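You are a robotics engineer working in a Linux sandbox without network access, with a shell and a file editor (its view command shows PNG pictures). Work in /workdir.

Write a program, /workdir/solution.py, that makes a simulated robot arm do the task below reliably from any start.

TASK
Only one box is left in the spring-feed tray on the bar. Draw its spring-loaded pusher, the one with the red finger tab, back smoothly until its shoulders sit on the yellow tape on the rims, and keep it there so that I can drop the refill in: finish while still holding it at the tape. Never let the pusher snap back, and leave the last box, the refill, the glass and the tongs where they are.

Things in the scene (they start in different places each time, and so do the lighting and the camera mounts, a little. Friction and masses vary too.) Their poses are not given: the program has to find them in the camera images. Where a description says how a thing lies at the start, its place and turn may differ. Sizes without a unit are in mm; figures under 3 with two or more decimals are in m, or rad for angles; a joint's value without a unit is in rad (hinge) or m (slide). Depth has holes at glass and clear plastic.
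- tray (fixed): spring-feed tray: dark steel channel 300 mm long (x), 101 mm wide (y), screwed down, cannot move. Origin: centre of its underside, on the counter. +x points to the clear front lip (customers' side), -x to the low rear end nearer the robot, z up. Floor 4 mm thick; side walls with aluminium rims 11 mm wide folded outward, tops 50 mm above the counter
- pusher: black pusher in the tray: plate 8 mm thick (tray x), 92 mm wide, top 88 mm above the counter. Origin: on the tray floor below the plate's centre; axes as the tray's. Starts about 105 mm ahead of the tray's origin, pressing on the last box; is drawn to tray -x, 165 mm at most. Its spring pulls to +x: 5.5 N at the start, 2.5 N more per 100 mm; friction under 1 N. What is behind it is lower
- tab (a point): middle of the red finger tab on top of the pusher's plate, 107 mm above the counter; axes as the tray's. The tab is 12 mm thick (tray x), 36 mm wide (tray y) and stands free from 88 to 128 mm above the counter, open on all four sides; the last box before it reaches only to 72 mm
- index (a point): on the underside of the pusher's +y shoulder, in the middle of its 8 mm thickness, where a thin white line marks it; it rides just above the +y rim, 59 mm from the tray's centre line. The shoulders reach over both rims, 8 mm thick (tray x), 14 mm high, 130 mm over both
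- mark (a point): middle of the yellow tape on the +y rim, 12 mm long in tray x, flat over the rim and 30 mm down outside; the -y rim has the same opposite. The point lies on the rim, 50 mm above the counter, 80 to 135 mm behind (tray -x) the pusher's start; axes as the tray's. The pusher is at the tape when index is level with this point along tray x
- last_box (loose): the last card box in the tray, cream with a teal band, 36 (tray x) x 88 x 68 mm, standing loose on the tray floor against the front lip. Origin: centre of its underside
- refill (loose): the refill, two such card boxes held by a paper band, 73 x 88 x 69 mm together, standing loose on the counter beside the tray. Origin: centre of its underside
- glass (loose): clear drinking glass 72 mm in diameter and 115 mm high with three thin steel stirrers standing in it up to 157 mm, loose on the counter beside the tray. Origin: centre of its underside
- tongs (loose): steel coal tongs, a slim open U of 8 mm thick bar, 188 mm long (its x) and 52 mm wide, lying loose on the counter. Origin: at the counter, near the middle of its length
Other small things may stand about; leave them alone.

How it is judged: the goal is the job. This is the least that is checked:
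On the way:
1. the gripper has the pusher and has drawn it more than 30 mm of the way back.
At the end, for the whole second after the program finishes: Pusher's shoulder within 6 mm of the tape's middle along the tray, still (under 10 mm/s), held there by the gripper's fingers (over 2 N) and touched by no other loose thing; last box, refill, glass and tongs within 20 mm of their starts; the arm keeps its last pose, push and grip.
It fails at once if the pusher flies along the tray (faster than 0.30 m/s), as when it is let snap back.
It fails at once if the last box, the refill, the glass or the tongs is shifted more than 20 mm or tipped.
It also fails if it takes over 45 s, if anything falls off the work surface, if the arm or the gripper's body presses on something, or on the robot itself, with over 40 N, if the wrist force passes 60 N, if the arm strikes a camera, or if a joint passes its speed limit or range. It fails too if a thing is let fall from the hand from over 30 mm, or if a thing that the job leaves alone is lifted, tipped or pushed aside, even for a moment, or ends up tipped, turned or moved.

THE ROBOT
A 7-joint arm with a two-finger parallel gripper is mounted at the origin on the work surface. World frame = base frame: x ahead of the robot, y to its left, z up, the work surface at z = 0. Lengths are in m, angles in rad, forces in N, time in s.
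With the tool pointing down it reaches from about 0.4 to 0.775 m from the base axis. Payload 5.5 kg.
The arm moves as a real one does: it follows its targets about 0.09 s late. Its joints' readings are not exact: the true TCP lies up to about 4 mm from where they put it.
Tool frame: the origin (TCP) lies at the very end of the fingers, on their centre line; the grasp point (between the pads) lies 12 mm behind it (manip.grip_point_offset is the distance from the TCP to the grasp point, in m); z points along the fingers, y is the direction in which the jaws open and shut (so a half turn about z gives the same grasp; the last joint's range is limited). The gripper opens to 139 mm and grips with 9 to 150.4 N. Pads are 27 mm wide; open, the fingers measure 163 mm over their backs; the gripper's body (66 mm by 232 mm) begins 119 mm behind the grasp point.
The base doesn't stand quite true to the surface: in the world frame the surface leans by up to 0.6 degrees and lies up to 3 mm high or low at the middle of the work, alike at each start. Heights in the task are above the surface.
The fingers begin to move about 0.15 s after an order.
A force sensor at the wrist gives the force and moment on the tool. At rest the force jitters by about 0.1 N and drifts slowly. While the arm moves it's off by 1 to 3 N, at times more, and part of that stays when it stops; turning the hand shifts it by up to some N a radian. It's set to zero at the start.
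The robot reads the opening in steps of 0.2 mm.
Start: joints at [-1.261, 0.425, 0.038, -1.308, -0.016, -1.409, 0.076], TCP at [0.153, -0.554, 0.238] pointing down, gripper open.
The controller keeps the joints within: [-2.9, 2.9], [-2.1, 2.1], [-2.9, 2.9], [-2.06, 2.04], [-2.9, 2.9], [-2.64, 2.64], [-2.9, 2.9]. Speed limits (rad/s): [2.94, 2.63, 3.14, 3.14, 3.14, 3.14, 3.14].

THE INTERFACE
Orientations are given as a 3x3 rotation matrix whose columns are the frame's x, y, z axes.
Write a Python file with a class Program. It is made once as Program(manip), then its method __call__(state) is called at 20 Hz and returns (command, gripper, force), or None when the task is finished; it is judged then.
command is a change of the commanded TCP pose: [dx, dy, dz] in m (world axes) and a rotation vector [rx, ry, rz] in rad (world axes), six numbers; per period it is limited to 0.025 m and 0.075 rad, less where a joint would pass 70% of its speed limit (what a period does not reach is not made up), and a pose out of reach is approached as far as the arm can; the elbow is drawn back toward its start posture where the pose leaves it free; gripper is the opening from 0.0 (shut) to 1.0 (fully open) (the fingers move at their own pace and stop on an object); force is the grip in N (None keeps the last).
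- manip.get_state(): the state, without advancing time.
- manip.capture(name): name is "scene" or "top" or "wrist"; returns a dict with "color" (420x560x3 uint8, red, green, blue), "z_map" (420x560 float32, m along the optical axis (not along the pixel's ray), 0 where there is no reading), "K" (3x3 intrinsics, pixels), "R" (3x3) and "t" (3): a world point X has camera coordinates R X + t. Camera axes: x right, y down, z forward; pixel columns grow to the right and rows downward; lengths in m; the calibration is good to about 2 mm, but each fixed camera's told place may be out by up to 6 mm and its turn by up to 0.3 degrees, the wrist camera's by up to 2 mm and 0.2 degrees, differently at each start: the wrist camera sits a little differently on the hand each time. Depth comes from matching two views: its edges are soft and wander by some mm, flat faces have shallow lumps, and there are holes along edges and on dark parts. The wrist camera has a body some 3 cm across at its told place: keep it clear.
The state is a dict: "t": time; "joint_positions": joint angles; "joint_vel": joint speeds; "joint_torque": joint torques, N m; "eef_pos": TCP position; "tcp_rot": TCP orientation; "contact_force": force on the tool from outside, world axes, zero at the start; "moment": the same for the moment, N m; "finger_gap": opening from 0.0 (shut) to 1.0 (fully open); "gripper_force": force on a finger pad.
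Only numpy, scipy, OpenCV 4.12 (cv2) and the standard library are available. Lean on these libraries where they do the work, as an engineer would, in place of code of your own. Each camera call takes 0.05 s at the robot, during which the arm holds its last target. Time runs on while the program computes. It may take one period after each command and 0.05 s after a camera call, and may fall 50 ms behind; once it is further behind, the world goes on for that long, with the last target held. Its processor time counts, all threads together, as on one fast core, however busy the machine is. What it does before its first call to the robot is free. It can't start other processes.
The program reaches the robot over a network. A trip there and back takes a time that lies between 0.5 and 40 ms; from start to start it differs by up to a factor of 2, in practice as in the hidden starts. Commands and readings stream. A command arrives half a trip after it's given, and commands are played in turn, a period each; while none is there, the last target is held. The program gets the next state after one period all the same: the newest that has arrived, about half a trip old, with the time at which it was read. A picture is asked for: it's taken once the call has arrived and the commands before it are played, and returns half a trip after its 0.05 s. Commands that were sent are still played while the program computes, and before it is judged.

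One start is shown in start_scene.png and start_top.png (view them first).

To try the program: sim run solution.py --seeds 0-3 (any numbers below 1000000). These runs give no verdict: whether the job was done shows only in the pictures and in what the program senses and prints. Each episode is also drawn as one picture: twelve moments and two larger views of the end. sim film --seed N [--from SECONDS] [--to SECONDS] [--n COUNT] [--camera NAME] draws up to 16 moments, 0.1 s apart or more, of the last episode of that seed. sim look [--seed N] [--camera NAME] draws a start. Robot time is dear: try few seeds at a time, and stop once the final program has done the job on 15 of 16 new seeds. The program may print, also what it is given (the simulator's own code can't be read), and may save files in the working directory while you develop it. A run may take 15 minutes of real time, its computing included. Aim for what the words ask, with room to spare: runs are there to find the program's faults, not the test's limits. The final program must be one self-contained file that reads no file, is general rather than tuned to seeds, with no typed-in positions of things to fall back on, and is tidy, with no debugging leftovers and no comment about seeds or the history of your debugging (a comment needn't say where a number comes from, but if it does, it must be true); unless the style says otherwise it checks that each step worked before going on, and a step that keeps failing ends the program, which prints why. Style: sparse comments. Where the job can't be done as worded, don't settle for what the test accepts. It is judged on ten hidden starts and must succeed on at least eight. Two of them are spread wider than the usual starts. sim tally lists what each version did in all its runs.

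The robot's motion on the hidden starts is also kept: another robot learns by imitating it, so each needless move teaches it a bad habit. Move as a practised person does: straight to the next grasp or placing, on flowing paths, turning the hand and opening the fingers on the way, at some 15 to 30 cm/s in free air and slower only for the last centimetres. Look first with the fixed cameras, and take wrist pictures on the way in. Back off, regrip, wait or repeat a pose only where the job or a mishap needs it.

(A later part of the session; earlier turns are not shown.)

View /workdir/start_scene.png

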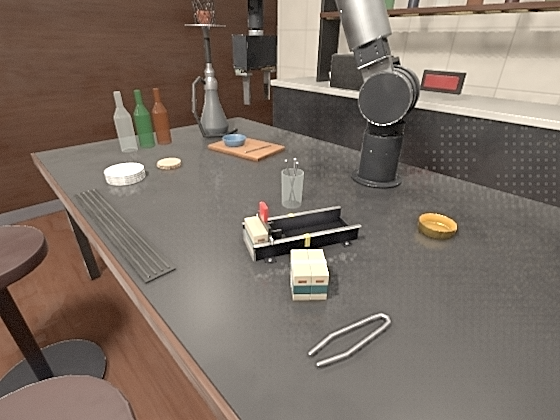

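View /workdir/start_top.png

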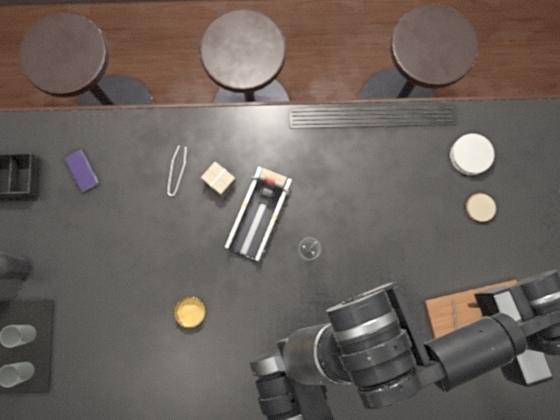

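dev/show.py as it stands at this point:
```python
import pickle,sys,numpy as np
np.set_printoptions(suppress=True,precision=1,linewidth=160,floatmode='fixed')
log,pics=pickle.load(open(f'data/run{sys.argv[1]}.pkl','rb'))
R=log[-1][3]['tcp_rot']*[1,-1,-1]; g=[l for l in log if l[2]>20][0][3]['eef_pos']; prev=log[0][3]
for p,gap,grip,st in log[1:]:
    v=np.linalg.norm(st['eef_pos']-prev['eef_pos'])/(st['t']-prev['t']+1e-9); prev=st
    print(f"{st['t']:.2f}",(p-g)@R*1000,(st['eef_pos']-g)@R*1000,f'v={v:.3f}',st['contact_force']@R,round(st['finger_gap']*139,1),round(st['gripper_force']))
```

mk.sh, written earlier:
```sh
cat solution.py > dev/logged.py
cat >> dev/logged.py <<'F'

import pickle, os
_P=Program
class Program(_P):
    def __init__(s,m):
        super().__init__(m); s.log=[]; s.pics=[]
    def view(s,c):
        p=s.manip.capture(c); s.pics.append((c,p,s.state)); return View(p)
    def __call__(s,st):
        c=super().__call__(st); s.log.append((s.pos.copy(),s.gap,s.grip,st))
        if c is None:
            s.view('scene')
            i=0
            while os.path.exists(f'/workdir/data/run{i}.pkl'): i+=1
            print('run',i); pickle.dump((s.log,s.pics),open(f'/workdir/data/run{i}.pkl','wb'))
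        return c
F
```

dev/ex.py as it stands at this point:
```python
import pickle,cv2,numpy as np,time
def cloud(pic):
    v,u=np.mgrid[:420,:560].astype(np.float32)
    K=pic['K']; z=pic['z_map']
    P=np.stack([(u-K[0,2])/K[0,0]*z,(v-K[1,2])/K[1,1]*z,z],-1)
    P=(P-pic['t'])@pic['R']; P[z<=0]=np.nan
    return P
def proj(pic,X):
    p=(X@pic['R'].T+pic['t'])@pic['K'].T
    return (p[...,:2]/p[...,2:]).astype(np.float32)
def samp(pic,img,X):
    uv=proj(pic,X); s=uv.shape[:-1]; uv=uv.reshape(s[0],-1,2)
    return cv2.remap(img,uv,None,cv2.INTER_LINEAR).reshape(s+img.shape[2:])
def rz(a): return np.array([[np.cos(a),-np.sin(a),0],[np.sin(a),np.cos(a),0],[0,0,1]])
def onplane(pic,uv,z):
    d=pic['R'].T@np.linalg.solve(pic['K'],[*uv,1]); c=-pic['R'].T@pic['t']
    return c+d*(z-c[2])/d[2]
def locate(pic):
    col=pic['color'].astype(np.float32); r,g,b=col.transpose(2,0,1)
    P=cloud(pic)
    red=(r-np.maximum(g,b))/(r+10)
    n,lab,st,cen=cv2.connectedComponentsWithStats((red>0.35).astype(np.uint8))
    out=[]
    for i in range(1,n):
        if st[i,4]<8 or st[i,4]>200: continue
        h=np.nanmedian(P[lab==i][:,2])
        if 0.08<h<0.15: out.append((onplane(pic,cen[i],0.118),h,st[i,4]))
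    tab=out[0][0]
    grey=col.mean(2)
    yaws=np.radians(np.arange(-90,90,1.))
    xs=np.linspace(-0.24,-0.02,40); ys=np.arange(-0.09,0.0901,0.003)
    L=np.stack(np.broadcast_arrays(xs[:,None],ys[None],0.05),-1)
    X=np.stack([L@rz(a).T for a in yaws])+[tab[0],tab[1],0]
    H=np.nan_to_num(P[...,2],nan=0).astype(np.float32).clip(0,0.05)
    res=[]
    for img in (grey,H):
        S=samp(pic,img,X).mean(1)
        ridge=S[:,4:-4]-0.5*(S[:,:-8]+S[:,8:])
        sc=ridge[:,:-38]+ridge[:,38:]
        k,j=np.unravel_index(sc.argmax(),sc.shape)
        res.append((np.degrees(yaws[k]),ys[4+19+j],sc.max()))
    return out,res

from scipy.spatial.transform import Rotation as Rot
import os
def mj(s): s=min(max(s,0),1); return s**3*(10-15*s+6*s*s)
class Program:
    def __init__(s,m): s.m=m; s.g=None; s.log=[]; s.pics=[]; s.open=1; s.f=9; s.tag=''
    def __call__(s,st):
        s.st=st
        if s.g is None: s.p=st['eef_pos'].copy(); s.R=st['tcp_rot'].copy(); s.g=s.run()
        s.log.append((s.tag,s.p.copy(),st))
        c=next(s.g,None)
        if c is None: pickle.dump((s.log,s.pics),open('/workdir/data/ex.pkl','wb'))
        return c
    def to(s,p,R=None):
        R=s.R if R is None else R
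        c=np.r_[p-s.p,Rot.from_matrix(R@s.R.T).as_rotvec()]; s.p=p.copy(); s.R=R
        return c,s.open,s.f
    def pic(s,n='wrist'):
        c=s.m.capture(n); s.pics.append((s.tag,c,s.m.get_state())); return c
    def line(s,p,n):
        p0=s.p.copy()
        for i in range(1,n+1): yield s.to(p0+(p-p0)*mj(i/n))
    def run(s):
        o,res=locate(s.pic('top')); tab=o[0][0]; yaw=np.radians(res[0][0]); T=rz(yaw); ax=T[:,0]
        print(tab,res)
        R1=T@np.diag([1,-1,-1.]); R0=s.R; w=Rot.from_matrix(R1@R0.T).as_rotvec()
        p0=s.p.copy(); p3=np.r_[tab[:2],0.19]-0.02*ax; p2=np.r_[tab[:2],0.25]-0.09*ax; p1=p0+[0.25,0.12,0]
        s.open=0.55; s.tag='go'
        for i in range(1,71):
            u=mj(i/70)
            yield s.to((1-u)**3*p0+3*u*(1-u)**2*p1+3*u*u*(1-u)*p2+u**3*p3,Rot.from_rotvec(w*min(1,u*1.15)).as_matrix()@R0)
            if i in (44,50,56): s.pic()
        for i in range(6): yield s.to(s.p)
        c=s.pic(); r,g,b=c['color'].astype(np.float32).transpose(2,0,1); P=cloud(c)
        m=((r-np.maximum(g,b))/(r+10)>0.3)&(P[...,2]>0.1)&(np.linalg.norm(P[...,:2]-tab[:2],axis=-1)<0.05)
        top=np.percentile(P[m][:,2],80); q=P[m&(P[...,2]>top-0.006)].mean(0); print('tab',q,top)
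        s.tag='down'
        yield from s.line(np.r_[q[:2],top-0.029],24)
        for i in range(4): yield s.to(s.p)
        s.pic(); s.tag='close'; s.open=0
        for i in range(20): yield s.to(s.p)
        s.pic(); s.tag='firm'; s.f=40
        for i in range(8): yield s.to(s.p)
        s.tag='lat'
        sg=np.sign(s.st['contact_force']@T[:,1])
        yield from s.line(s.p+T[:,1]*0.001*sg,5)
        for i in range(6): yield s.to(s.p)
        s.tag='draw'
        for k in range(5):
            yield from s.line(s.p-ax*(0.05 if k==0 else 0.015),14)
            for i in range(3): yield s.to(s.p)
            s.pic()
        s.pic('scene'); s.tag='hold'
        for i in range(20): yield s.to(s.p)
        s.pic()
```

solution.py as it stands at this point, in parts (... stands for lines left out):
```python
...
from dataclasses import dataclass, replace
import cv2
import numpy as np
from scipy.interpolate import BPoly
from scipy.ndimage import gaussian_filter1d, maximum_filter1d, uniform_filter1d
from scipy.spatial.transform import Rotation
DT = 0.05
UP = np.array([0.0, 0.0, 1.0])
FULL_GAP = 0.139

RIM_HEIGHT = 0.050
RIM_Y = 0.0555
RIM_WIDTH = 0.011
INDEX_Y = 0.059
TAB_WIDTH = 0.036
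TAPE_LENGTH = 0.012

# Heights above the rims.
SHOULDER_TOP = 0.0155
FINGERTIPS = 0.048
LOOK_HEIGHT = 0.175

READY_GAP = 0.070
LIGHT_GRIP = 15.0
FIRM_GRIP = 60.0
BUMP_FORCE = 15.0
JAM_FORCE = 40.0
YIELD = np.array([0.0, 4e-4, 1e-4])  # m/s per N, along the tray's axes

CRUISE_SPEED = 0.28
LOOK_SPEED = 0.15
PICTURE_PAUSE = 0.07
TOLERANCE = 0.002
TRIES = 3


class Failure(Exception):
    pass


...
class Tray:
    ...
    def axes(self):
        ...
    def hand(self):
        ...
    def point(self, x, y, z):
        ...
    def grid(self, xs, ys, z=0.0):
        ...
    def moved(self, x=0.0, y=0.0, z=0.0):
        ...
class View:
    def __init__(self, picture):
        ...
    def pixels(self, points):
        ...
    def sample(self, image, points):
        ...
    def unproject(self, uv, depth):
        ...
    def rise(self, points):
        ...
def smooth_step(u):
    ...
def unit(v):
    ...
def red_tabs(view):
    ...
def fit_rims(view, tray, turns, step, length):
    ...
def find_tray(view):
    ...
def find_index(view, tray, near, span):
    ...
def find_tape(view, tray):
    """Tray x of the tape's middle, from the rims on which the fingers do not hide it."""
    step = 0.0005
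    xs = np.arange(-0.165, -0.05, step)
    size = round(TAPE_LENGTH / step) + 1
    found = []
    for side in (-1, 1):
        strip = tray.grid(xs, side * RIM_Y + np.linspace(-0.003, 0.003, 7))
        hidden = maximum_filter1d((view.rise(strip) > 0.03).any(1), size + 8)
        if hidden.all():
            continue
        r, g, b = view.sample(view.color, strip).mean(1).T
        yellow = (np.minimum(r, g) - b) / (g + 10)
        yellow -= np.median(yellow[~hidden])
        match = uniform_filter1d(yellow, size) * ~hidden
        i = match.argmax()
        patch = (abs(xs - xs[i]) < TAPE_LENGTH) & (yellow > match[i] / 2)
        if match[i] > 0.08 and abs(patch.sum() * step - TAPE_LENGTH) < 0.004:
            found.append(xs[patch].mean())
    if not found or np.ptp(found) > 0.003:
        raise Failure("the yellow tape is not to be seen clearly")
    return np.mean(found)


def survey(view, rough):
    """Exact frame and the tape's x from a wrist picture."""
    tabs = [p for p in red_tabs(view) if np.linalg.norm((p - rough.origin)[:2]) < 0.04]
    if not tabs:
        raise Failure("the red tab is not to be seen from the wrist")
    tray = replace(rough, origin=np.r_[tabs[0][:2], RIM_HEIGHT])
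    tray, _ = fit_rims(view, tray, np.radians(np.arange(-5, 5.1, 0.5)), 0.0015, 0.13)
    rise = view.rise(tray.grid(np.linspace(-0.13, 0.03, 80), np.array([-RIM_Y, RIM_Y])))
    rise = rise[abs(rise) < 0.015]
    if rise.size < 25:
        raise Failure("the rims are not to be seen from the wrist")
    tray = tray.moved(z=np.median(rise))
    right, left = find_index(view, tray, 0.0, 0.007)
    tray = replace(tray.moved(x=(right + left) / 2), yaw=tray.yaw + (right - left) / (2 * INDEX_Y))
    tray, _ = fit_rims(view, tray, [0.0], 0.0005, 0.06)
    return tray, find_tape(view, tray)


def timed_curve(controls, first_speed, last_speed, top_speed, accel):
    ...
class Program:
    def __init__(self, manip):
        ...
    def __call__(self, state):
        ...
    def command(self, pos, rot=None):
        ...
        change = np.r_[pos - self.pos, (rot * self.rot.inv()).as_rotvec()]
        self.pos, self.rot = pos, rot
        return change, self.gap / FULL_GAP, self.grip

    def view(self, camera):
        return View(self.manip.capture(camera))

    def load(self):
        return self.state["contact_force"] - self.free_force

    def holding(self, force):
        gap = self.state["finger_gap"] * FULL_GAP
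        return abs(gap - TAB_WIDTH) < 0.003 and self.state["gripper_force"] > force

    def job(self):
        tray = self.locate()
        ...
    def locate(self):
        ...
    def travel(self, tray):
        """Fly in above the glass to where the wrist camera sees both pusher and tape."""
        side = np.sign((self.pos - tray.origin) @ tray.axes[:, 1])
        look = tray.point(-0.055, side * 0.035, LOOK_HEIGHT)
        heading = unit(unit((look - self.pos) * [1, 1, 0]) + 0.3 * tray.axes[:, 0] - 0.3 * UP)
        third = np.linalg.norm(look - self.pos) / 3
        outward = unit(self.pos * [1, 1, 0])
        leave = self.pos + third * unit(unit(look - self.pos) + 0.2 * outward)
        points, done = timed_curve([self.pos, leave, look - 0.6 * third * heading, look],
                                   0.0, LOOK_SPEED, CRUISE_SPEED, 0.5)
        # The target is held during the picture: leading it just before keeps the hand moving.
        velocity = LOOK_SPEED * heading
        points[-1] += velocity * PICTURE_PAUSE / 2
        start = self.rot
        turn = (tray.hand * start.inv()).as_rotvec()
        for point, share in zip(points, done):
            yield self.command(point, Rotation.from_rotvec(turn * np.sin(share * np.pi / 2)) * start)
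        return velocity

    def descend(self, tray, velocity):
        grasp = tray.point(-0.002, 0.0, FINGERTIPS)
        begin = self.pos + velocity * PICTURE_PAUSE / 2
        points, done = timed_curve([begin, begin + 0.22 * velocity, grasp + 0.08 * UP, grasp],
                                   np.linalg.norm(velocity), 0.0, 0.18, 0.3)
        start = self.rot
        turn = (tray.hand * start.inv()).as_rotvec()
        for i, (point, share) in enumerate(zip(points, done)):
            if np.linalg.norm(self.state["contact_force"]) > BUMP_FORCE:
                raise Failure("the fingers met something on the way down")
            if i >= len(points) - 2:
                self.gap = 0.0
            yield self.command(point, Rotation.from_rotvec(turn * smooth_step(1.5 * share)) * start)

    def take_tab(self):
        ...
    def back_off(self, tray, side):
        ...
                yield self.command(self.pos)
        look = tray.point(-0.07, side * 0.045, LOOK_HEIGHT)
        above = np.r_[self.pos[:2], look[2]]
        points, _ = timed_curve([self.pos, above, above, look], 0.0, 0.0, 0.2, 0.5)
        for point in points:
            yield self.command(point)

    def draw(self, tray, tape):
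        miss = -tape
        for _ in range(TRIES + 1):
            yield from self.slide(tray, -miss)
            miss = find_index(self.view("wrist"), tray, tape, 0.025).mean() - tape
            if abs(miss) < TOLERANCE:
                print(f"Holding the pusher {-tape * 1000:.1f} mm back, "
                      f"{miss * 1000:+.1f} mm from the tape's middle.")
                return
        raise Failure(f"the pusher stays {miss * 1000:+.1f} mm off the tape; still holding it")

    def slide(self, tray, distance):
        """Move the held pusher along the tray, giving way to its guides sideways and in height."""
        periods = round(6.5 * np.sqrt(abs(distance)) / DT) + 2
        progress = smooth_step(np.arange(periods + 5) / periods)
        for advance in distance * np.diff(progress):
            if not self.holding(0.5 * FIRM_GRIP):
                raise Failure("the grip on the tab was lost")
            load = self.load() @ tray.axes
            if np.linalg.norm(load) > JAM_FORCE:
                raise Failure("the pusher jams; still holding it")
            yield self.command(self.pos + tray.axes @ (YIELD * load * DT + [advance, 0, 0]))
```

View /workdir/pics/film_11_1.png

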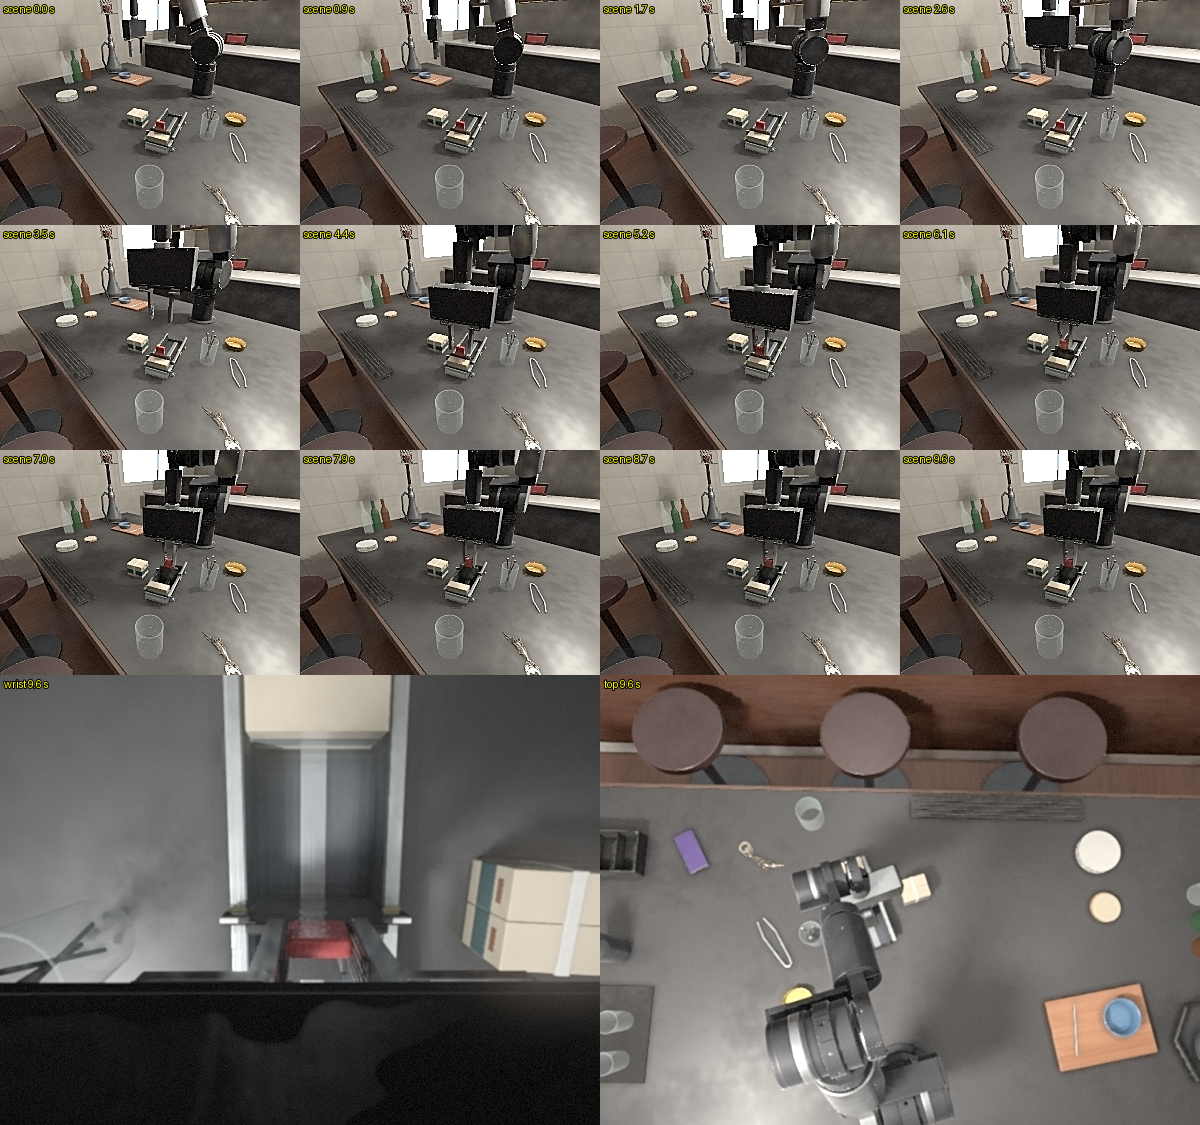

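```bash
cd /workdir; python3 - <<'E'
s=open('solution.py').read()
a=s.index("    def draw(self")
s=s[:a]+'''    def draw(self, tray, tape):
        miss = -tape
        for _ in range(TRIES + 1):
            yield from self.slide(tray, -miss)
            seen = find_index(self.view("wrist"), tray, tape, 0.025).mean() - tape
            miss = seen - self.lag(tray)
            if abs(miss) < TOLERANCE:
                print(f"Holding the pusher at the tape, {-tape * 1000:.1f} mm back; "
                      f"seen {seen * 1000:+.1f} mm from the tape's middle.")
                return
        raise Failure(f"the pusher stays {miss * 1000:+.1f} mm off the tape; still holding it")

    def lag(self, tray):
        """How far the spring keeps the hand ahead of its target; the arm slowly makes this up."""
        return (self.state["eef_pos"] - self.pos) @ tray.axes[:, 0]

    def slide(self, tray, distance):
        periods = round(5.7 * np.sqrt(abs(distance)) / DT) + 2
        for advance in -distance / 2 * np.diff(np.cos(np.linspace(0, np.pi, periods + 1))):
            yield self.guided_step(tray, advance)
        for _ in range(16):
            if abs(self.lag(tray)) < SETTLED:
                break
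            yield self.guided_step(tray, 0.0)

    def guided_step(self, tray, advance):
        """Move the held pusher along the tray, giving way to its guides sideways and in height."""
        if not self.holding(0.5 * FIRM_GRIP):
            raise Failure("the grip on the tab was lost")
        load = (self.state["contact_force"] - self.free_force) @ tray.axes
        if np.linalg.norm(load) > JAM_FORCE:
            raise Failure("the pusher jams; still holding it")
        return self.command(self.pos + tray.axes @ (YIELD * load * DT + [advance, 0, 0]))
'''
s=s.replace('''    def load(self):
        return self.state["contact_force"] - self.free_force

''','').replace("TOLERANCE = 0.002\n","SETTLED = 0.0015\nTOLERANCE = 0.002\n").replace("len(points) - 2","len(points) - 4")
open('solution.py','w').write(s)
m=open('dev/mk.sh').read()
m=m.replace("s.log=[]; s.pics=[]","s.log=[]; s.pics=[]; s.n=0").replace("""        if c is None:
            s.view('scene')
""","""        if c is None:
            s.n+=1
            if s.n==1: print('done at',st['t'])
            if s.n<22: return s.command(s.pos)
            s.view('wrist'); s.view('scene')
""")
open('dev/mk.sh','w').write(m)
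E
sh dev/mk.sh; sim run dev/logged.py --seeds 3-6; for i in 2 3; do python3 dev/show.py $i | tail -42; echo; done
```

```text
seed 3: ran (9.71 s)
  peaks (forces smoothed over 0.04 s; joint_speed as a share of its limit): {'wrist_N': 15.67, 'joint_speed': 0.15}
  printed:
    Holding the pusher at the tape, 130.4 mm back; seen +2.7 mm from the tape's middle.
    done at 7.175
    run 4
seed 4: ran (9.29 s)
  peaks (forces smoothed over 0.04 s; joint_speed as a share of its limit): {'wrist_N': 15.15, 'joint_speed': 0.15}
  printed:
    Holding the pusher at the tape, 101.9 mm back; seen +2.3 mm from the tape's middle.
    done at 6.7667
    run 3
seed 5: ran (9.74 s)
  peaks (forces smoothed over 0.04 s; joint_speed as a share of its limit): {'wrist_N': 15.13, 'joint_speed': 0.16}
  printed:
    Holding the pusher at the tape, 132.4 mm back; seen +2.5 mm from the tape's middle.
    done at 7.2167
    run 5
seed 6: ran (8.92 s)
  peaks (forces smoothed over 0.04 s; joint_speed as a share of its limit): {'wrist_N': 14.82, 'joint_speed': 0.16}
  printed:
    Holding the pusher at the tape, 80.6 mm back; seen +2.4 mm from the tape's middle.
    done at 6.375
    run 2
seed 3 drawn, picture: /workdir/pics/film_15_3.png
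seed 4 drawn, picture: /workdir/pics/film_15_4.png
seed 5 drawn, picture: /workdir/pics/film_15_5.png
seed 6 drawn, picture: /workdir/pics/film_15_6.png
4 run
5.38 [-78.6   0.2   0.3] [-72.2  -0.1   0.7] v=0.040 [ 7.8 -0.1 -4.9] 35.8 60
5.42 [-79.4   0.2   0.3] [-73.9  -0.1   0.7] v=0.034 [ 7.2 -0.4 -4.4] 35.8 60
5.47 [-79.9   0.2   0.2] [-75.3  -0.1   0.7] v=0.028 [ 7.7 -0.5 -4.1] 35.8 60
5.53 [-80.1   0.2   0.2] [-76.4  -0.1   0.7] v=0.021 [ 7.1 -0.1 -3.7] 35.8 60
5.58 [-80.1   0.2   0.2] [-77.1  -0.1   0.7] v=0.015 [ 7.3 -0.6 -3.7] 35.8 60
5.62 [-80.1   0.2   0.2] [-77.5  -0.1   0.7] v=0.008 [ 7.3 -0.5 -4.1] 35.8 60
5.67 [-80.1   0.2   0.1] [-77.8  -0.1   0.7] v=0.005 [ 7.7 -0.6 -9.2] 35.8 60
5.72 [-80.1   0.2   0.1] [-78.1  -0.1   0.8] v=0.006 [  7.2  -0.7 -13.5] 35.8 60
5.78 [-80.1   0.2   0.0] [-78.4  -0.1   0.8] v=0.006 [  7.1  -0.7 -10.2] 35.8 60
5.83 [-80.1   0.2   0.0] [-78.6  -0.1   0.7] v=0.004 [ 7.2 -0.0 -6.0] 35.8 60
5.88 [-80.1   0.2  -0.0] [-78.6  -0.1   0.7] v=0.000 [ 7.3 -0.1 -6.8] 35.8 60
5.92 [-80.1   0.2  -0.1] [-78.6  -0.1   0.7] v=0.000 [ 6.6  0.1 -4.8] 35.8 60
5.97 [-80.1   0.2  -0.1] [-78.5  -0.1   0.7] v=0.001 [ 6.1  0.3 -3.3] 35.8 60
6.03 [-80.1   0.3  -0.1] [-78.5  -0.1   0.7] v=0.000 [ 6.1  0.1 -3.2] 35.8 60
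6.08 [-80.1   0.3  -0.1] [-78.5  -0.1   0.7] v=0.001 [ 6.1  0.3 -2.9] 35.8 60
6.12 [-80.1   0.3  -0.1] [-78.4  -0.1   0.7] v=0.001 [ 6.1  0.1 -3.0] 35.8 60
6.17 [-80.1   0.3  -0.1] [-78.4  -0.1   0.7] v=0.001 [ 6.3  0.3 -2.6] 35.8 60
6.22 [-80.1   0.3  -0.1] [-78.4  -0.0   0.7] v=0.001 [ 6.2  0.0 -2.5] 35.8 60
6.28 [-80.1   0.3  -0.1] [-78.3  -0.1   0.7] v=0.001 [ 6.2  0.1 -2.3] 35.8 60
6.33 [-80.1   0.3  -0.2] [-78.3  -0.1   0.7] v=0.001 [ 6.2  0.2 -2.2] 35.8 60
6.38 [-80.1   0.3  -0.2] [-78.3  -0.0   0.7] v=0.001 [ 6.3  0.2 -2.1] 35.8 60
6.49 [-80.1   0.3  -0.2] [-78.2  -0.1   0.7] v=0.001 [ 6.2  0.1 -0.8] 35.8 60
6.54 [-80.1   0.3  -0.2] [-78.2  -0.0   0.7] v=0.001 [ 6.1 -0.3 -2.6] 35.8 60
6.59 [-80.1   0.3  -0.2] [-78.2  -0.0   0.7] v=0.000 [ 6.7  0.1 -3.6] 35.8 60
6.64 [-80.1   0.3  -0.2] [-78.2  -0.0   0.7] v=0.001 [ 6.3  0.1 -2.9] 35.8 60
6.69 [-80.1   0.3  -0.2] [-78.2  -0.0   0.7] v=0.001 [ 6.0  0.1 -2.1] 35.8 60
6.74 [-80.1   0.3  -0.2] [-78.1  -0.0   0.7] v=0.001 [ 6.3  0.2 -2.1] 35.8 60
6.79 [-80.1   0.3  -0.2] [-78.1  -0.0   0.7] v=0.001 [ 6.3  0.1 -1.8] 35.8 60
6.84 [-80.1   0.3  -0.2] [-78.1  -0.0   0.7] v=0.001 [ 6.2  0.0 -2.1] 35.8 60
6.89 [-80.1   0.3  -0.2] [-78.0  -0.0   0.7] v=0.001 [ 6.2 -0.0 -2.0] 35.8 60
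6.94 [-80.1   0.3  -0.2] [-78.0  -0.0   0.7] v=0.001 [ 6.3  0.2 -2.1] 35.8 60
6.99 [-80.1   0.3  -0.2] [-78.0   0.0   0.7] v=0.001 [ 6.0  0.0 -2.1] 35.8 60
7.04 [-80.1   0.3  -0.2] [-77.9  -0.0   0.7] v=0.001 [ 6.1  0.0 -2.2] 35.8 60
7.09 [-80.1   0.3  -0.2] [-77.9  -0.0   0.7] v=0.000 [ 6.0  0.2 -2.1] 35.8 60
7.14 [-80.1   0.3  -0.2] [-77.9  -0.0   0.7] v=0.001 [ 6.2  0.1 -2.1] 35.8 60
7.19 [-80.1   0.3  -0.2] [-77.9  -0.0   0.7] v=0.000 [ 6.1  0.1 -2.0] 35.8 60
7.24 [-80.1   0.3  -0.2] [-77.9  -0.0   0.7] v=0.000 [ 6.0  0.1 -2.1] 35.8 60
7.29 [-80.1   0.3  -0.2] [-77.8  -0.0   0.7] v=0.001 [ 6.2  0.1 -2.0] 35.8 60
7.34 [-80.1   0.3  -0.2] [-77.8   0.0   0.7] v=0.001 [ 6.2  0.0 -2.0] 35.8 60
7.39 [-80.1   0.3  -0.2] [-77.8  -0.0   0.7] v=0.001 [ 6.1  0.2 -2.1] 35.8 60
7.44 [-80.1   0.3  -0.2] [-77.7  -0.0   0.7] v=0.001 [ 6.2 -0.0 -1.9] 35.8 60
7.49 [-80.1   0.3  -0.2] [-77.7   0.0   0.7] v=0.000 [ 6.2  0.1 -2.1] 35.8 60

5.77 [-100.0    0.7    0.4] [-93.4  -0.2   0.7] v=0.041 [ 8.9 -0.6 -4.9] 35.8 60
5.82 [-100.9    0.7    0.3] [-95.1  -0.2   0.8] v=0.034 [ 8.7 -0.9 -4.9] 35.8 60
5.87 [-101.4    0.7    0.3] [-96.6  -0.2   0.8] v=0.029 [ 8.8 -0.7 -5.5] 35.8 60
5.92 [-101.6    0.7    0.3] [-97.7  -0.1   0.8] v=0.022 [ 8.6 -0.7 -5.4] 35.8 60
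5.97 [-101.6    0.7    0.3] [-98.4  -0.2   0.8] v=0.015 [ 8.9 -0.5 -5.4] 35.8 60
6.02 [-101.6    0.6    0.3] [-98.8  -0.2   0.8] v=0.008 [ 8.9 -0.2 -4.5] 35.8 60
6.07 [-101.6    0.6    0.2] [-99.0  -0.2   0.8] v=0.003 [ 9.1 -0.1 -7.9] 35.8 60
6.12 [-101.6    0.6    0.2] [-99.2  -0.2   0.8] v=0.005 [  8.9  -0.0 -11.0] 35.8 60
6.17 [-101.6    0.6    0.1] [-99.5  -0.1   0.8] v=0.005 [  8.9   0.2 -13.8] 35.8 60
6.22 [-101.6    0.7    0.1] [-99.7  -0.2   0.8] v=0.004 [  9.1   0.8 -11.0] 35.8 60
6.27 [-101.6    0.7    0.0] [-99.8  -0.2   0.8] v=0.002 [ 9.1  1.0 -7.0] 35.8 60
6.32 [-101.6    0.7   -0.0] [-99.8  -0.2   0.8] v=0.001 [ 9.1  0.7 -7.9] 35.8 60
6.37 [-101.6    0.7   -0.0] [-99.8  -0.2   0.8] v=0.001 [ 8.4  0.7 -6.4] 35.8 60
6.42 [-101.6    0.7   -0.1] [-99.8  -0.1   0.8] v=0.001 [ 8.0  0.5 -4.7] 35.8 60
6.47 [-101.6    0.7   -0.1] [-99.7  -0.2   0.8] v=0.001 [ 7.9  0.5 -4.8] 35.8 60
6.52 [-101.6    0.7   -0.1] [-99.7  -0.2   0.8] v=0.000 [ 7.9  0.6 -4.4] 35.8 60
6.57 [-101.6    0.7   -0.1] [-99.7  -0.1   0.8] v=0.001 [ 7.8  0.6 -4.1] 35.8 60
6.62 [-101.6    0.7   -0.1] [-99.6  -0.2   0.8] v=0.001 [ 7.8  0.6 -3.9] 35.8 60
6.67 [-101.6    0.7   -0.2] [-99.6  -0.2   0.8] v=0.001 [ 8.0  0.4 -3.7] 35.8 60
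6.72 [-101.6    0.8   -0.2] [-99.6  -0.1   0.8] v=0.001 [ 7.9  0.3 -3.7] 35.8 60
6.77 [-101.6    0.8   -0.2] [-99.5  -0.2   0.8] v=0.001 [ 8.0  0.3 -3.4] 35.8 60
6.88 [-101.6    0.8   -0.2] [-99.5  -0.2   0.7] v=0.001 [ 8.1  0.3 -2.4] 35.8 60
6.92 [-101.6    0.8   -0.2] [-99.5  -0.1   0.7] v=0.001 [ 8.2  0.1 -3.5] 35.8 60
6.97 [-101.6    0.8   -0.2] [-99.4  -0.1   0.8] v=0.001 [ 8.3  0.2 -4.1] 35.8 60
7.03 [-101.6    0.8   -0.2] [-99.5  -0.1   0.7] v=0.001 [ 7.9  0.3 -3.5] 35.8 60
7.08 [-101.6    0.8   -0.2] [-99.4  -0.1   0.8] v=0.001 [ 8.0  0.2 -3.3] 35.8 60
7.12 [-101.6    0.8   -0.2] [-99.4  -0.1   0.8] v=0.001 [ 8.1  0.2 -3.3] 35.8 60
7.17 [-101.6    0.8   -0.2] [-99.3  -0.1   0.8] v=0.001 [ 8.0  0.3 -3.1] 35.8 60
7.22 [-101.6    0.8   -0.2] [-99.3  -0.1   0.7] v=0.001 [ 8.0  0.1 -3.2] 35.8 60
7.28 [-101.6    0.8   -0.2] [-99.3  -0.1   0.8] v=0.000 [ 8.0  0.1 -3.1] 35.8 60
7.33 [-101.6    0.8   -0.2] [-99.3  -0.2   0.8] v=0.001 [ 8.2  0.3 -3.2] 35.8 60
7.38 [-101.6    0.8   -0.2] [-99.3  -0.1   0.7] v=0.001 [ 8.0  0.2 -3.4] 35.8 60
7.42 [-101.6    0.8   -0.2] [-99.2  -0.1   0.8] v=0.001 [ 8.0  0.1 -3.3] 35.8 60
7.47 [-101.6    0.8   -0.2] [-99.2  -0.1   0.7] v=0.000 [ 8.0  0.2 -3.2] 35.8 60
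7.53 [-101.6    0.8   -0.2] [-99.2  -0.1   0.7] v=0.001 [ 8.1  0.1 -3.1] 35.8 60
7.58 [-101.6    0.8   -0.2] [-99.2  -0.1   0.7] v=0.000 [ 8.0  0.1 -3.2] 35.8 60
7.62 [-101.6    0.8   -0.2] [-99.2  -0.1   0.7] v=0.000 [ 8.1  0.1 -3.4] 35.8 60
7.67 [-101.6    0.8   -0.2] [-99.1  -0.1   0.7] v=0.001 [ 8.0  0.1 -3.3] 35.8 60
7.72 [-101.6    0.8   -0.2] [-99.1  -0.1   0.7] v=0.000 [ 7.9  0.1 -3.3] 35.8 60
7.78 [-101.6    0.8   -0.2] [-99.1  -0.1   0.7] v=0.000 [ 7.9 -0.1 -3.5] 35.8 60
7.83 [-101.6    0.8   -0.2] [-99.1  -0.1   0.7] v=0.001 [ 8.2 -0.0 -3.5] 35.8 60
7.88 [-101.6    0.8   -0.2] [-99.1  -0.1   0.7] v=0.000 [ 8.1  0.0 -3.5] 35.8 60
```

```bash
cd /workdir; python3 - <<'E'
s=open('solution.py').read()
a=s.index("    def draw(self"); b=s.index("    def guided_step")
s=s[:a]+'''    def draw(self, tray, tape):
        slack = (self.state["eef_pos"] - self.pos) @ tray.axes[:, 0]
        sag = ARM_GIVE * (SPRING_PRELOAD - SPRING_RATE * tape)
        distance = tape + slack - sag
        for _ in range(TRIES):
            yield from self.slide(tray, distance)
            miss = find_index(self.view("wrist"), tray, tape, 0.025).mean() - tape
            if abs(miss) < TOLERANCE:
                print(f"Holding the pusher {-tape * 1000:.1f} mm back, "
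                      f"{miss * 1000:+.1f} mm from the tape's middle.")
                return
            distance = -miss
        raise Failure(f"the pusher stays {miss * 1000:+.1f} mm off the tape; still holding it")

    def slide(self, tray, distance):
        periods = round(5.7 * np.sqrt(abs(distance)) / DT) + 2
        for advance in -distance / 2 * np.diff(np.cos(np.linspace(0, np.pi, periods + 1))):
            yield self.guided_step(tray, advance)
        for _ in range(15):
            before = self.state["eef_pos"]
            for _ in range(2):
                yield self.guided_step(tray, 0.0)
            if np.linalg.norm(self.state["eef_pos"] - before) < STILL_SPEED * 2 * DT:
                return
        raise Failure("the pusher does not come to rest; still holding it")

'''+s[b:]
s=s.replace("SETTLED = 0.0015\nTOLERANCE = 0.002\n","STILL_SPEED = 0.004\nTOLERANCE = 0.0025\n")
s=s.replace("TAPE_LENGTH = 0.012\n","TAPE_LENGTH = 0.012\nSPRING_PRELOAD = 5.5\nSPRING_RATE = 25.0\n")
s=s.replace("YIELD = ","ARM_GIVE = 0.00028  # m per N of pull\nYIELD = ")
open('solution.py','w').write(s)
E
sh dev/mk.sh; sim run dev/logged.py --seeds 7-10 | grep -v drawn
cat > dev/chk.py <<'E'
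# independent check: tape's front edge against the white lines in the last picture alone
import sys,pickle,cv2,numpy as np
sys.path.insert(0,'.')
import solution as S
rows=[]
for k in map(int,sys.argv[1:]):
    log,pics=pickle.load(open(f'data/run{k}.pkl','rb'))
    r=S.find_tray(S.View(pics[0][1])); A=S.View(pics[1][1]); tr,tape=S.survey(A,r)
    B=S.View([p for n,p,_ in pics if n=='wrist'][-1]); ix=S.find_index(B,tr,tape,.025)
    xs=tape+np.arange(.016,-.004,-.0001); e=[]
    for s in (-1,1):
        c=B.sample(B.color,tr.grid(xs,s*S.RIM_Y+np.linspace(-.003,.003,7))).mean(1); y=(c[:,:2].min(1)-c[:,2])/(c[:,1]+10); y-=y[:30].mean()
        e.append(xs[np.argmax(y>y.max()/2)])
    print(k,'rough err mm',((r.origin-tr.origin)@tr.axes*1000).round(1),'deg',round(np.degrees(r.yaw-tr.yaw),1),'miss',((ix-tape)*1000).round(1),'edge-based',((ix-(np.array(e)-.006))*1000).round(1))
    g=lambda v,x0,x1,res:v.sample(v.color,tr.grid(np.arange(x0,x1,-res),np.arange(.08,-.08,-res))).clip(0,255).astype(np.uint8)
    rows.append(np.vstack([g(A,.05,-.16,.0004),g(B,tape+.03,tape-.03,.0004)[:150]]))
cv2.imwrite('pics/chk.png',np.vstack([np.hstack(rows[i:i+5]+[rows[0]*0]*(5-len(rows[i:i+5]))) for i in range(0,len(rows),5)])[...,::-1])
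E
python3 dev/chk.py 0 1 2 3 4 5 6 7 8 9
```

View /workdir/pics/chk.png

```text
seed 7: ran (9.07 s)
  peaks (forces smoothed over 0.04 s; joint_speed as a share of its limit): {'wrist_N': 15.11, 'joint_speed': 0.16}
  printed:
    Holding the pusher 118.9 mm back, -0.3 mm from the tape's middle.
    done at 6.525
    run 7
seed 8: ran (9.34 s)
  peaks (forces smoothed over 0.04 s; joint_speed as a share of its limit): {'wrist_N': 12.93, 'joint_speed': 0.16}
  printed:
    Holding the pusher 87.4 mm back, -1.7 mm from the tape's middle.
    done at 6.8167
    run 9
seed 9: ran (9.12 s)
  peaks (forces smoothed over 0.04 s; joint_speed as a share of its limit): {'wrist_N': 14.65, 'joint_speed': 0.16}
  printed:
    Holding the pusher 95.7 mm back, -1.6 mm from the tape's middle.
    done at 6.575
    run 8
seed 10: ran (8.92 s)
  peaks (forces smoothed over 0.04 s; joint_speed as a share of its limit): {'wrist_N': 14.6, 'joint_speed': 0.15}
  printed:
    Holding the pusher 106.6 mm back, -0.4 mm from the tape's middle.
    done at 6.375
    run 6
4 run
0 rough err mm [ 2.5  2.4 -0. ] deg -0.4 miss [1.8 2.1] edge-based [0.9 2.3]
1 rough err mm [2.5 9.  0.9] deg 0.6 miss [0.9 0.9] edge-based [-0.1 -0.2]
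2 rough err mm [ 0.4 -1.1 -2. ] deg 0.4 miss [2.9 3.1] edge-based [11.4 11.5]
3 rough err mm [-8.3 -3.3  2.1] deg -0.4 miss [2.6 2.9] edge-based [11.  11.5]
4 rough err mm [-2.4 -3.  -0.4] deg 0.1 miss [3.1 3.1] edge-based [11.6 12.1]
5 rough err mm [-4.3  0.8  1.6] deg 0.0 miss [2.9 3.1] edge-based [11.5 11.8]
6 rough err mm [-10.6   1.5   0.2] deg 0.1 miss [-0.1  0.3] edge-based [-0.2 -0.1]
7 rough err mm [ 1.9  1.  -0.5] deg 1.0 miss [0.1 0.4] edge-based [-0.8 -0.3]
8 rough err mm [ 3.   1.7 -0.3] deg 0.1 miss [-1.1 -1.1] edge-based [-0.1 -0.1]
9 rough err mm [-4.6 -3.3  1.8] deg 0.1 miss [-1.1 -0.9] edge-based [-0.3 -0.9]
```

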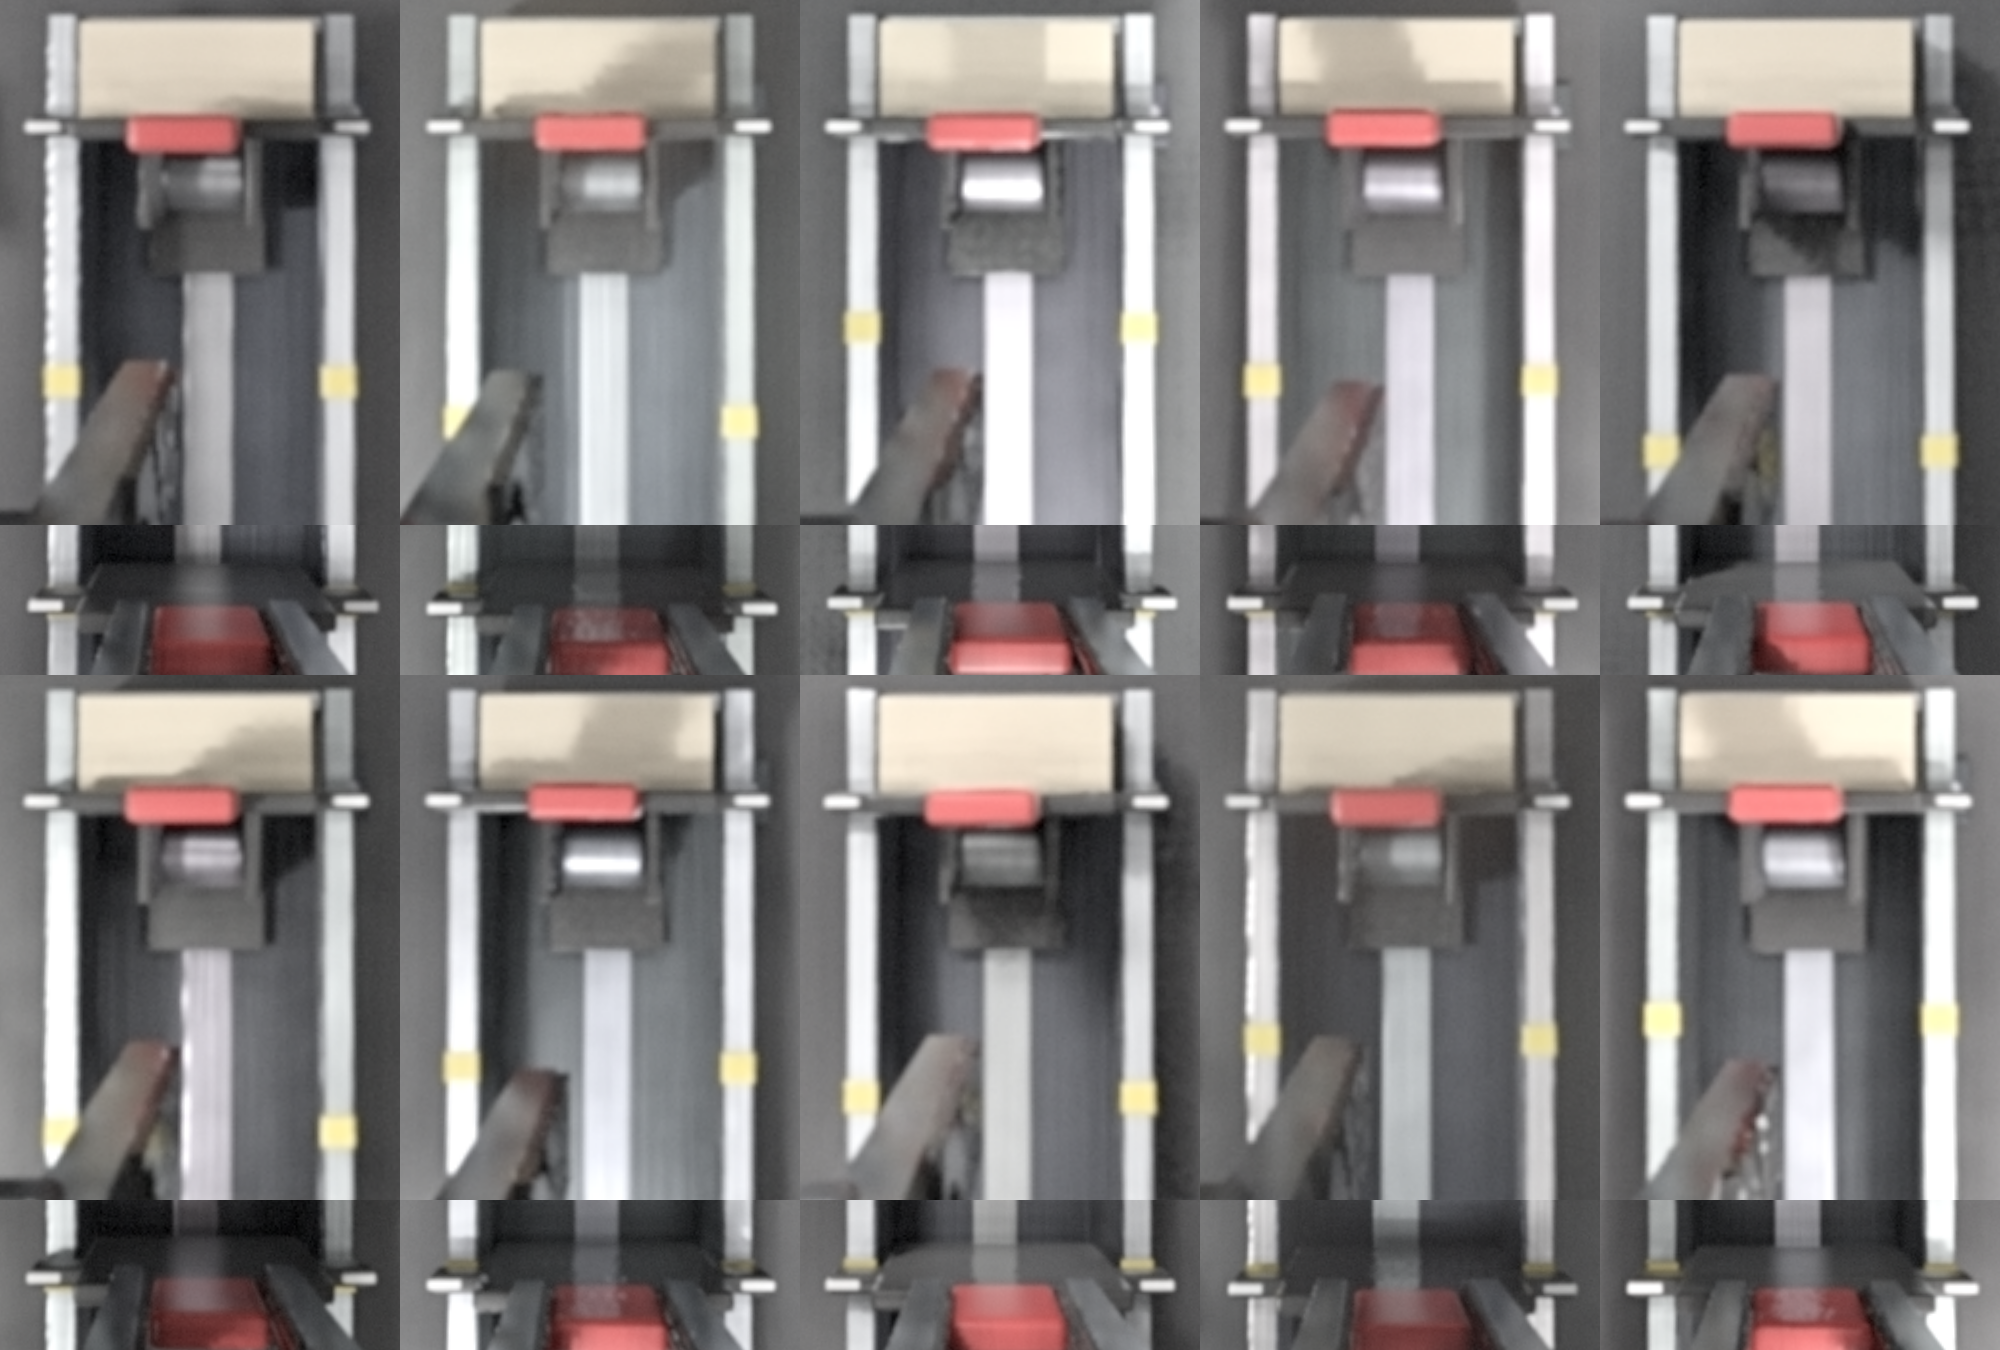

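```bash
cd /workdir; cat > dev/stress.py <<'E'
import sys,pickle,cv2,numpy as np,glob
sys.path.insert(0,'.')
import solution as S
from dataclasses import replace
rng=np.random.default_rng(0)
def ridge(view,tray,near):
    o=[]
    xs=near+np.arange(-.012,.012,.00025)
    for s in(-1,1):
        a=S.gaussian_filter1d(view.sample(view.grey,tray.grid(xs,s*S.INDEX_Y+np.linspace(-.004,.004,9),S.SHOULDER_TOP)).mean(1),3)
        r=np.sqrt(np.maximum(a[13:-13]-a[26:],0)*np.maximum(a[13:-13]-a[:-26],0)); o.append(round(float(r.max())))
    return o
def alt(p):
    p=dict(p); g=rng.uniform(.45,1.35)*rng.uniform(.93,1.07,3)
    p['color']=(p['color']*g+rng.normal(0,3,p['color'].shape)).clip(0,255).astype(np.uint8); return S.View(p),g
for k in range(len(glob.glob('data/run*.pkl'))):
    log,pics=pickle.load(open(f'data/run{k}.pkl','rb'))
    r=S.find_tray(S.View(pics[0][1])); A=S.View(pics[1][1]); tr,tape=S.survey(A,r); pb=[p for n,p,_ in pics if n=='wrist'][-1]
    e=[];f=[]
    for i in range(25):
        r2=S.find_tray(alt(pics[0][1])[0])
        if r2 is None or np.linalg.norm(r2.origin-r.origin)>.01 or abs(r2.yaw-r.yaw)>.04: f.append('top')
        v,g=alt(pics[1][1])
        try:
            t2,tp=S.survey(v,replace(tr.moved(*rng.uniform(-.018,.018,2)),yaw=tr.yaw+rng.uniform(-.06,.06)))
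            e.append(np.r_[(t2.origin-tr.origin)@tr.axes*1e3,np.degrees(t2.yaw-tr.yaw),(tp-tape)*1e3]); S.find_index(alt(pb)[0],t2,tp,.025)
        except S.Failure as x: f.append((str(x)[:22],g.mean().round(2)))
    print(k,ridge(A,tr,0),ridge(S.View(pb),tr,tape),np.abs(e).max(0).round(1),f)
class M:
    def get_state(s): return pickle.load(open('data/start0.pkl','rb'))['st']
for rad in (.52,.62,.74):
  for az in (-35,0,20,35):
    o=[]
    for dy in (-25,25):
        P=S.Program(M()); a=np.radians(az); t=S.Tray(np.array([rad*np.cos(a),rad*np.sin(a),.05]),a+np.radians(dy)); q=[];w=0
        for c in P.travel(t): q.append(P.pos); w=max(w,np.linalg.norm(c[0][3:]))
        q=np.array(q); o.append((np.hypot(*q[:,:2].T).min().round(3),len(q),round(w,3)))
    print(rad,az,np.array(o).tolist())
E
python3 dev/stress.py
```

```text
0 [73, 96] [89, 116] [0.1 0.4 0.2 0.1 0.4] [('the yellow tape is not', np.float64(1.3))]
1 [107, 100] [121, 116] [0.1 0.4 0.2 0.1 0.5] [('the yellow tape is not', np.float64(1.28)), ('the yellow tape is not', np.float64(1.34)), ('the yellow tape is not', np.float64(1.32)), ('the yellow tape is not', np.float64(1.29))]
2 [77, 104] [112, 106] [0.1 0.3 0.2 0.1 0.4] []
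3 [85, 109] [103, 114] [0.1 0.5 0.1 0.1 0.6] [('the yellow tape is not', np.float64(1.35)), ('the yellow tape is not', np.float64(1.29))]
4 [121, 105] [139, 118] [0.1 0.3 0.1 0.1 0.6] [('the yellow tape is not', np.float64(1.34)), ('the yellow tape is not', np.float64(1.35))]
5 [113, 101] [106, 111] [0.1 0.4 0.2 0.1 1.1] [('the yellow tape is not', np.float64(1.32)), ('the yellow tape is not', np.float64(1.34)), ('the yellow tape is not', np.float64(1.12))]
6 [102, 103] [134, 103] [0.1 0.4 0.1 0.1 0.4] [('the yellow tape is not', np.float64(1.3))]
7 [110, 98] [139, 118] [0.1 0.4 0.1 0.1 0.3] [('the yellow tape is not', np.float64(1.3))]
8 [77, 87] [83, 113] [0.1 0.4 0.2 0.1 0.4] []
9 [78, 100] [101, 129] [0.1 0.5 0.2 0.1 0.5] [('the yellow tape is not', np.float64(1.27)), ('the yellow tape is not', np.float64(1.23)), ('the yellow tape is not', np.float64(1.24)), ('the yellow tape is not', np.float64(1.22)), ('the yellow tape is not', np.float64(1.3)), ('the yellow tape is not', np.float64(1.27)), ('the yellow tape is not', np.float64(1.35))]
0.52 -35 [[0.451, 33.0, 0.014], [0.485, 30.0, 0.07]]
0.52 0 [[0.397, 52.0, 0.029], [0.438, 50.0, 0.062]]
0.52 20 [[0.342, 61.0, 0.035], [0.387, 60.0, 0.061]]
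0.52 35 [[0.293, 67.0, 0.038], [0.338, 67.0, 0.06]]
0.62 -35 [[0.531, 34.0, 0.014], [0.561, 32.0, 0.065]]
0.62 0 [[0.454, 56.0, 0.027], [0.491, 55.0, 0.055]]
0.62 20 [[0.389, 66.0, 0.032], [0.429, 66.0, 0.055]]
0.62 35 [[0.332, 73.0, 0.035], [0.373, 73.0, 0.055]]
0.74 -35 [[0.575, 38.0, 0.012], [0.575, 36.0, 0.057]]
0.74 0 [[0.505, 62.0, 0.024], [0.533, 61.0, 0.049]]
0.74 20 [[0.434, 73.0, 0.028], [0.467, 73.0, 0.049]]
0.74 35 [[0.37, 80.0, 0.031], [0.407, 80.0, 0.05]]
```

```bash
cd /workdir; python3 - <<'E'
s=open('solution.py').read()
a=s.index("        heading = unit(unit((look"); b=s.index("        # The target is held")
s=s[:a]+'''        middle = (self.pos + look) / 2
        bulge = 2 * max(SWING_RADIUS - np.hypot(*middle[:2]), 0.0)
        bend = middle + bulge * unit(middle * [1, 1, 0])
        heading = unit(unit((look - bend) * [1, 1, 0]) + 0.3 * tray.axes[:, 0] - 0.3 * UP)
        entry = look - 0.4 * np.linalg.norm(look - bend) * heading
        points, done = timed_curve([self.pos, bend, entry, look], 0.0, LOOK_SPEED, CRUISE_SPEED, 0.5)
'''+s[b:]
s=s.replace("CRUISE_SPEED = 0.28\n","SWING_RADIUS = 0.50\nCRUISE_SPEED = 0.28\n")
s=s.replace("size + 8)","size + 14)")
a=s.index("        if match[i] > 0.08"); b=s.index("def survey")
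s=s[:a]+'''        if match[i] > 0.04 and abs(patch.sum() * step - TAPE_LENGTH) < 0.005:
            found.append((match[i], xs[patch].mean()))
    if not found:
        raise Failure("the yellow tape is not to be seen")
    _, clearest = max(found)
    return np.mean([x for _, x in found if abs(x - clearest) < 0.0015])


'''+s[b:]
s=s.replace("        grasp = tray.point(-0.002,","        # Set back a little, the pads overhang the gap less.\n        grasp = tray.point(-0.004,")
open('solution.py','w').write(s)
E
python3 dev/stress.py
```

```text
0 [73, 96] [89, 116] [0.1 0.3 0.2 0.1 0.3] []
1 [107, 100] [121, 116] [0.2 0.5 0.1 0.1 0.5] [('the yellow tape is not', np.float64(1.36))]
2 [77, 104] [112, 106] [0.1 0.4 0.2 0.1 0.4] []
3 [85, 109] [103, 114] [0.1 0.5 0.1 0.1 0.5] []
4 [121, 105] [139, 118] [0.1 0.3 0.1 0.2 0.4] []
5 [113, 101] [106, 111] [0.1 0.5 0.3 0.1 0.9] []
6 [102, 103] [134, 103] [0.1 0.4 0.1 0.1 0.4] [('the yellow tape is not', np.float64(1.31)), ('the yellow tape is not', np.float64(1.36)), ('the yellow tape is not', np.float64(1.37)), ('the yellow tape is not', np.float64(1.39))]
7 [110, 98] [139, 118] [0.1 0.3 0.2 0.1 0.4] [('the yellow tape is not', np.float64(1.34)), ('the yellow tape is not', np.float64(1.38))]
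8 [77, 87] [83, 113] [0.1 0.4 0.2 0.1 0.4] []
9 [78, 100] [101, 129] [0.1 0.4 0.1 0.1 0.3] [('the yellow tape is not', np.float64(1.29))]
0.52 -35 [[0.453, 33.0, 0.014], [0.484, 30.0, 0.07]]
0.52 0 [[0.442, 54.0, 0.028], [0.473, 51.0, 0.06]]
0.52 20 [[0.429, 66.0, 0.032], [0.466, 64.0, 0.056]]
0.52 35 [[0.415, 75.0, 0.034], [0.458, 73.0, 0.055]]
0.62 -35 [[0.525, 34.0, 0.014], [0.553, 32.0, 0.065]]
0.62 0 [[0.49, 56.0, 0.027], [0.497, 55.0, 0.055]]
0.62 20 [[0.489, 69.0, 0.03], [0.501, 67.0, 0.054]]
0.62 35 [[0.486, 78.0, 0.032], [0.504, 77.0, 0.052]]
0.74 -35 [[0.57, 38.0, 0.012], [0.575, 36.0, 0.057]]
0.74 0 [[0.487, 61.0, 0.025], [0.512, 61.0, 0.049]]
0.74 20 [[0.487, 74.0, 0.028], [0.487, 73.0, 0.049]]
0.74 35 [[0.486, 83.0, 0.03], [0.485, 82.0, 0.049]]
```

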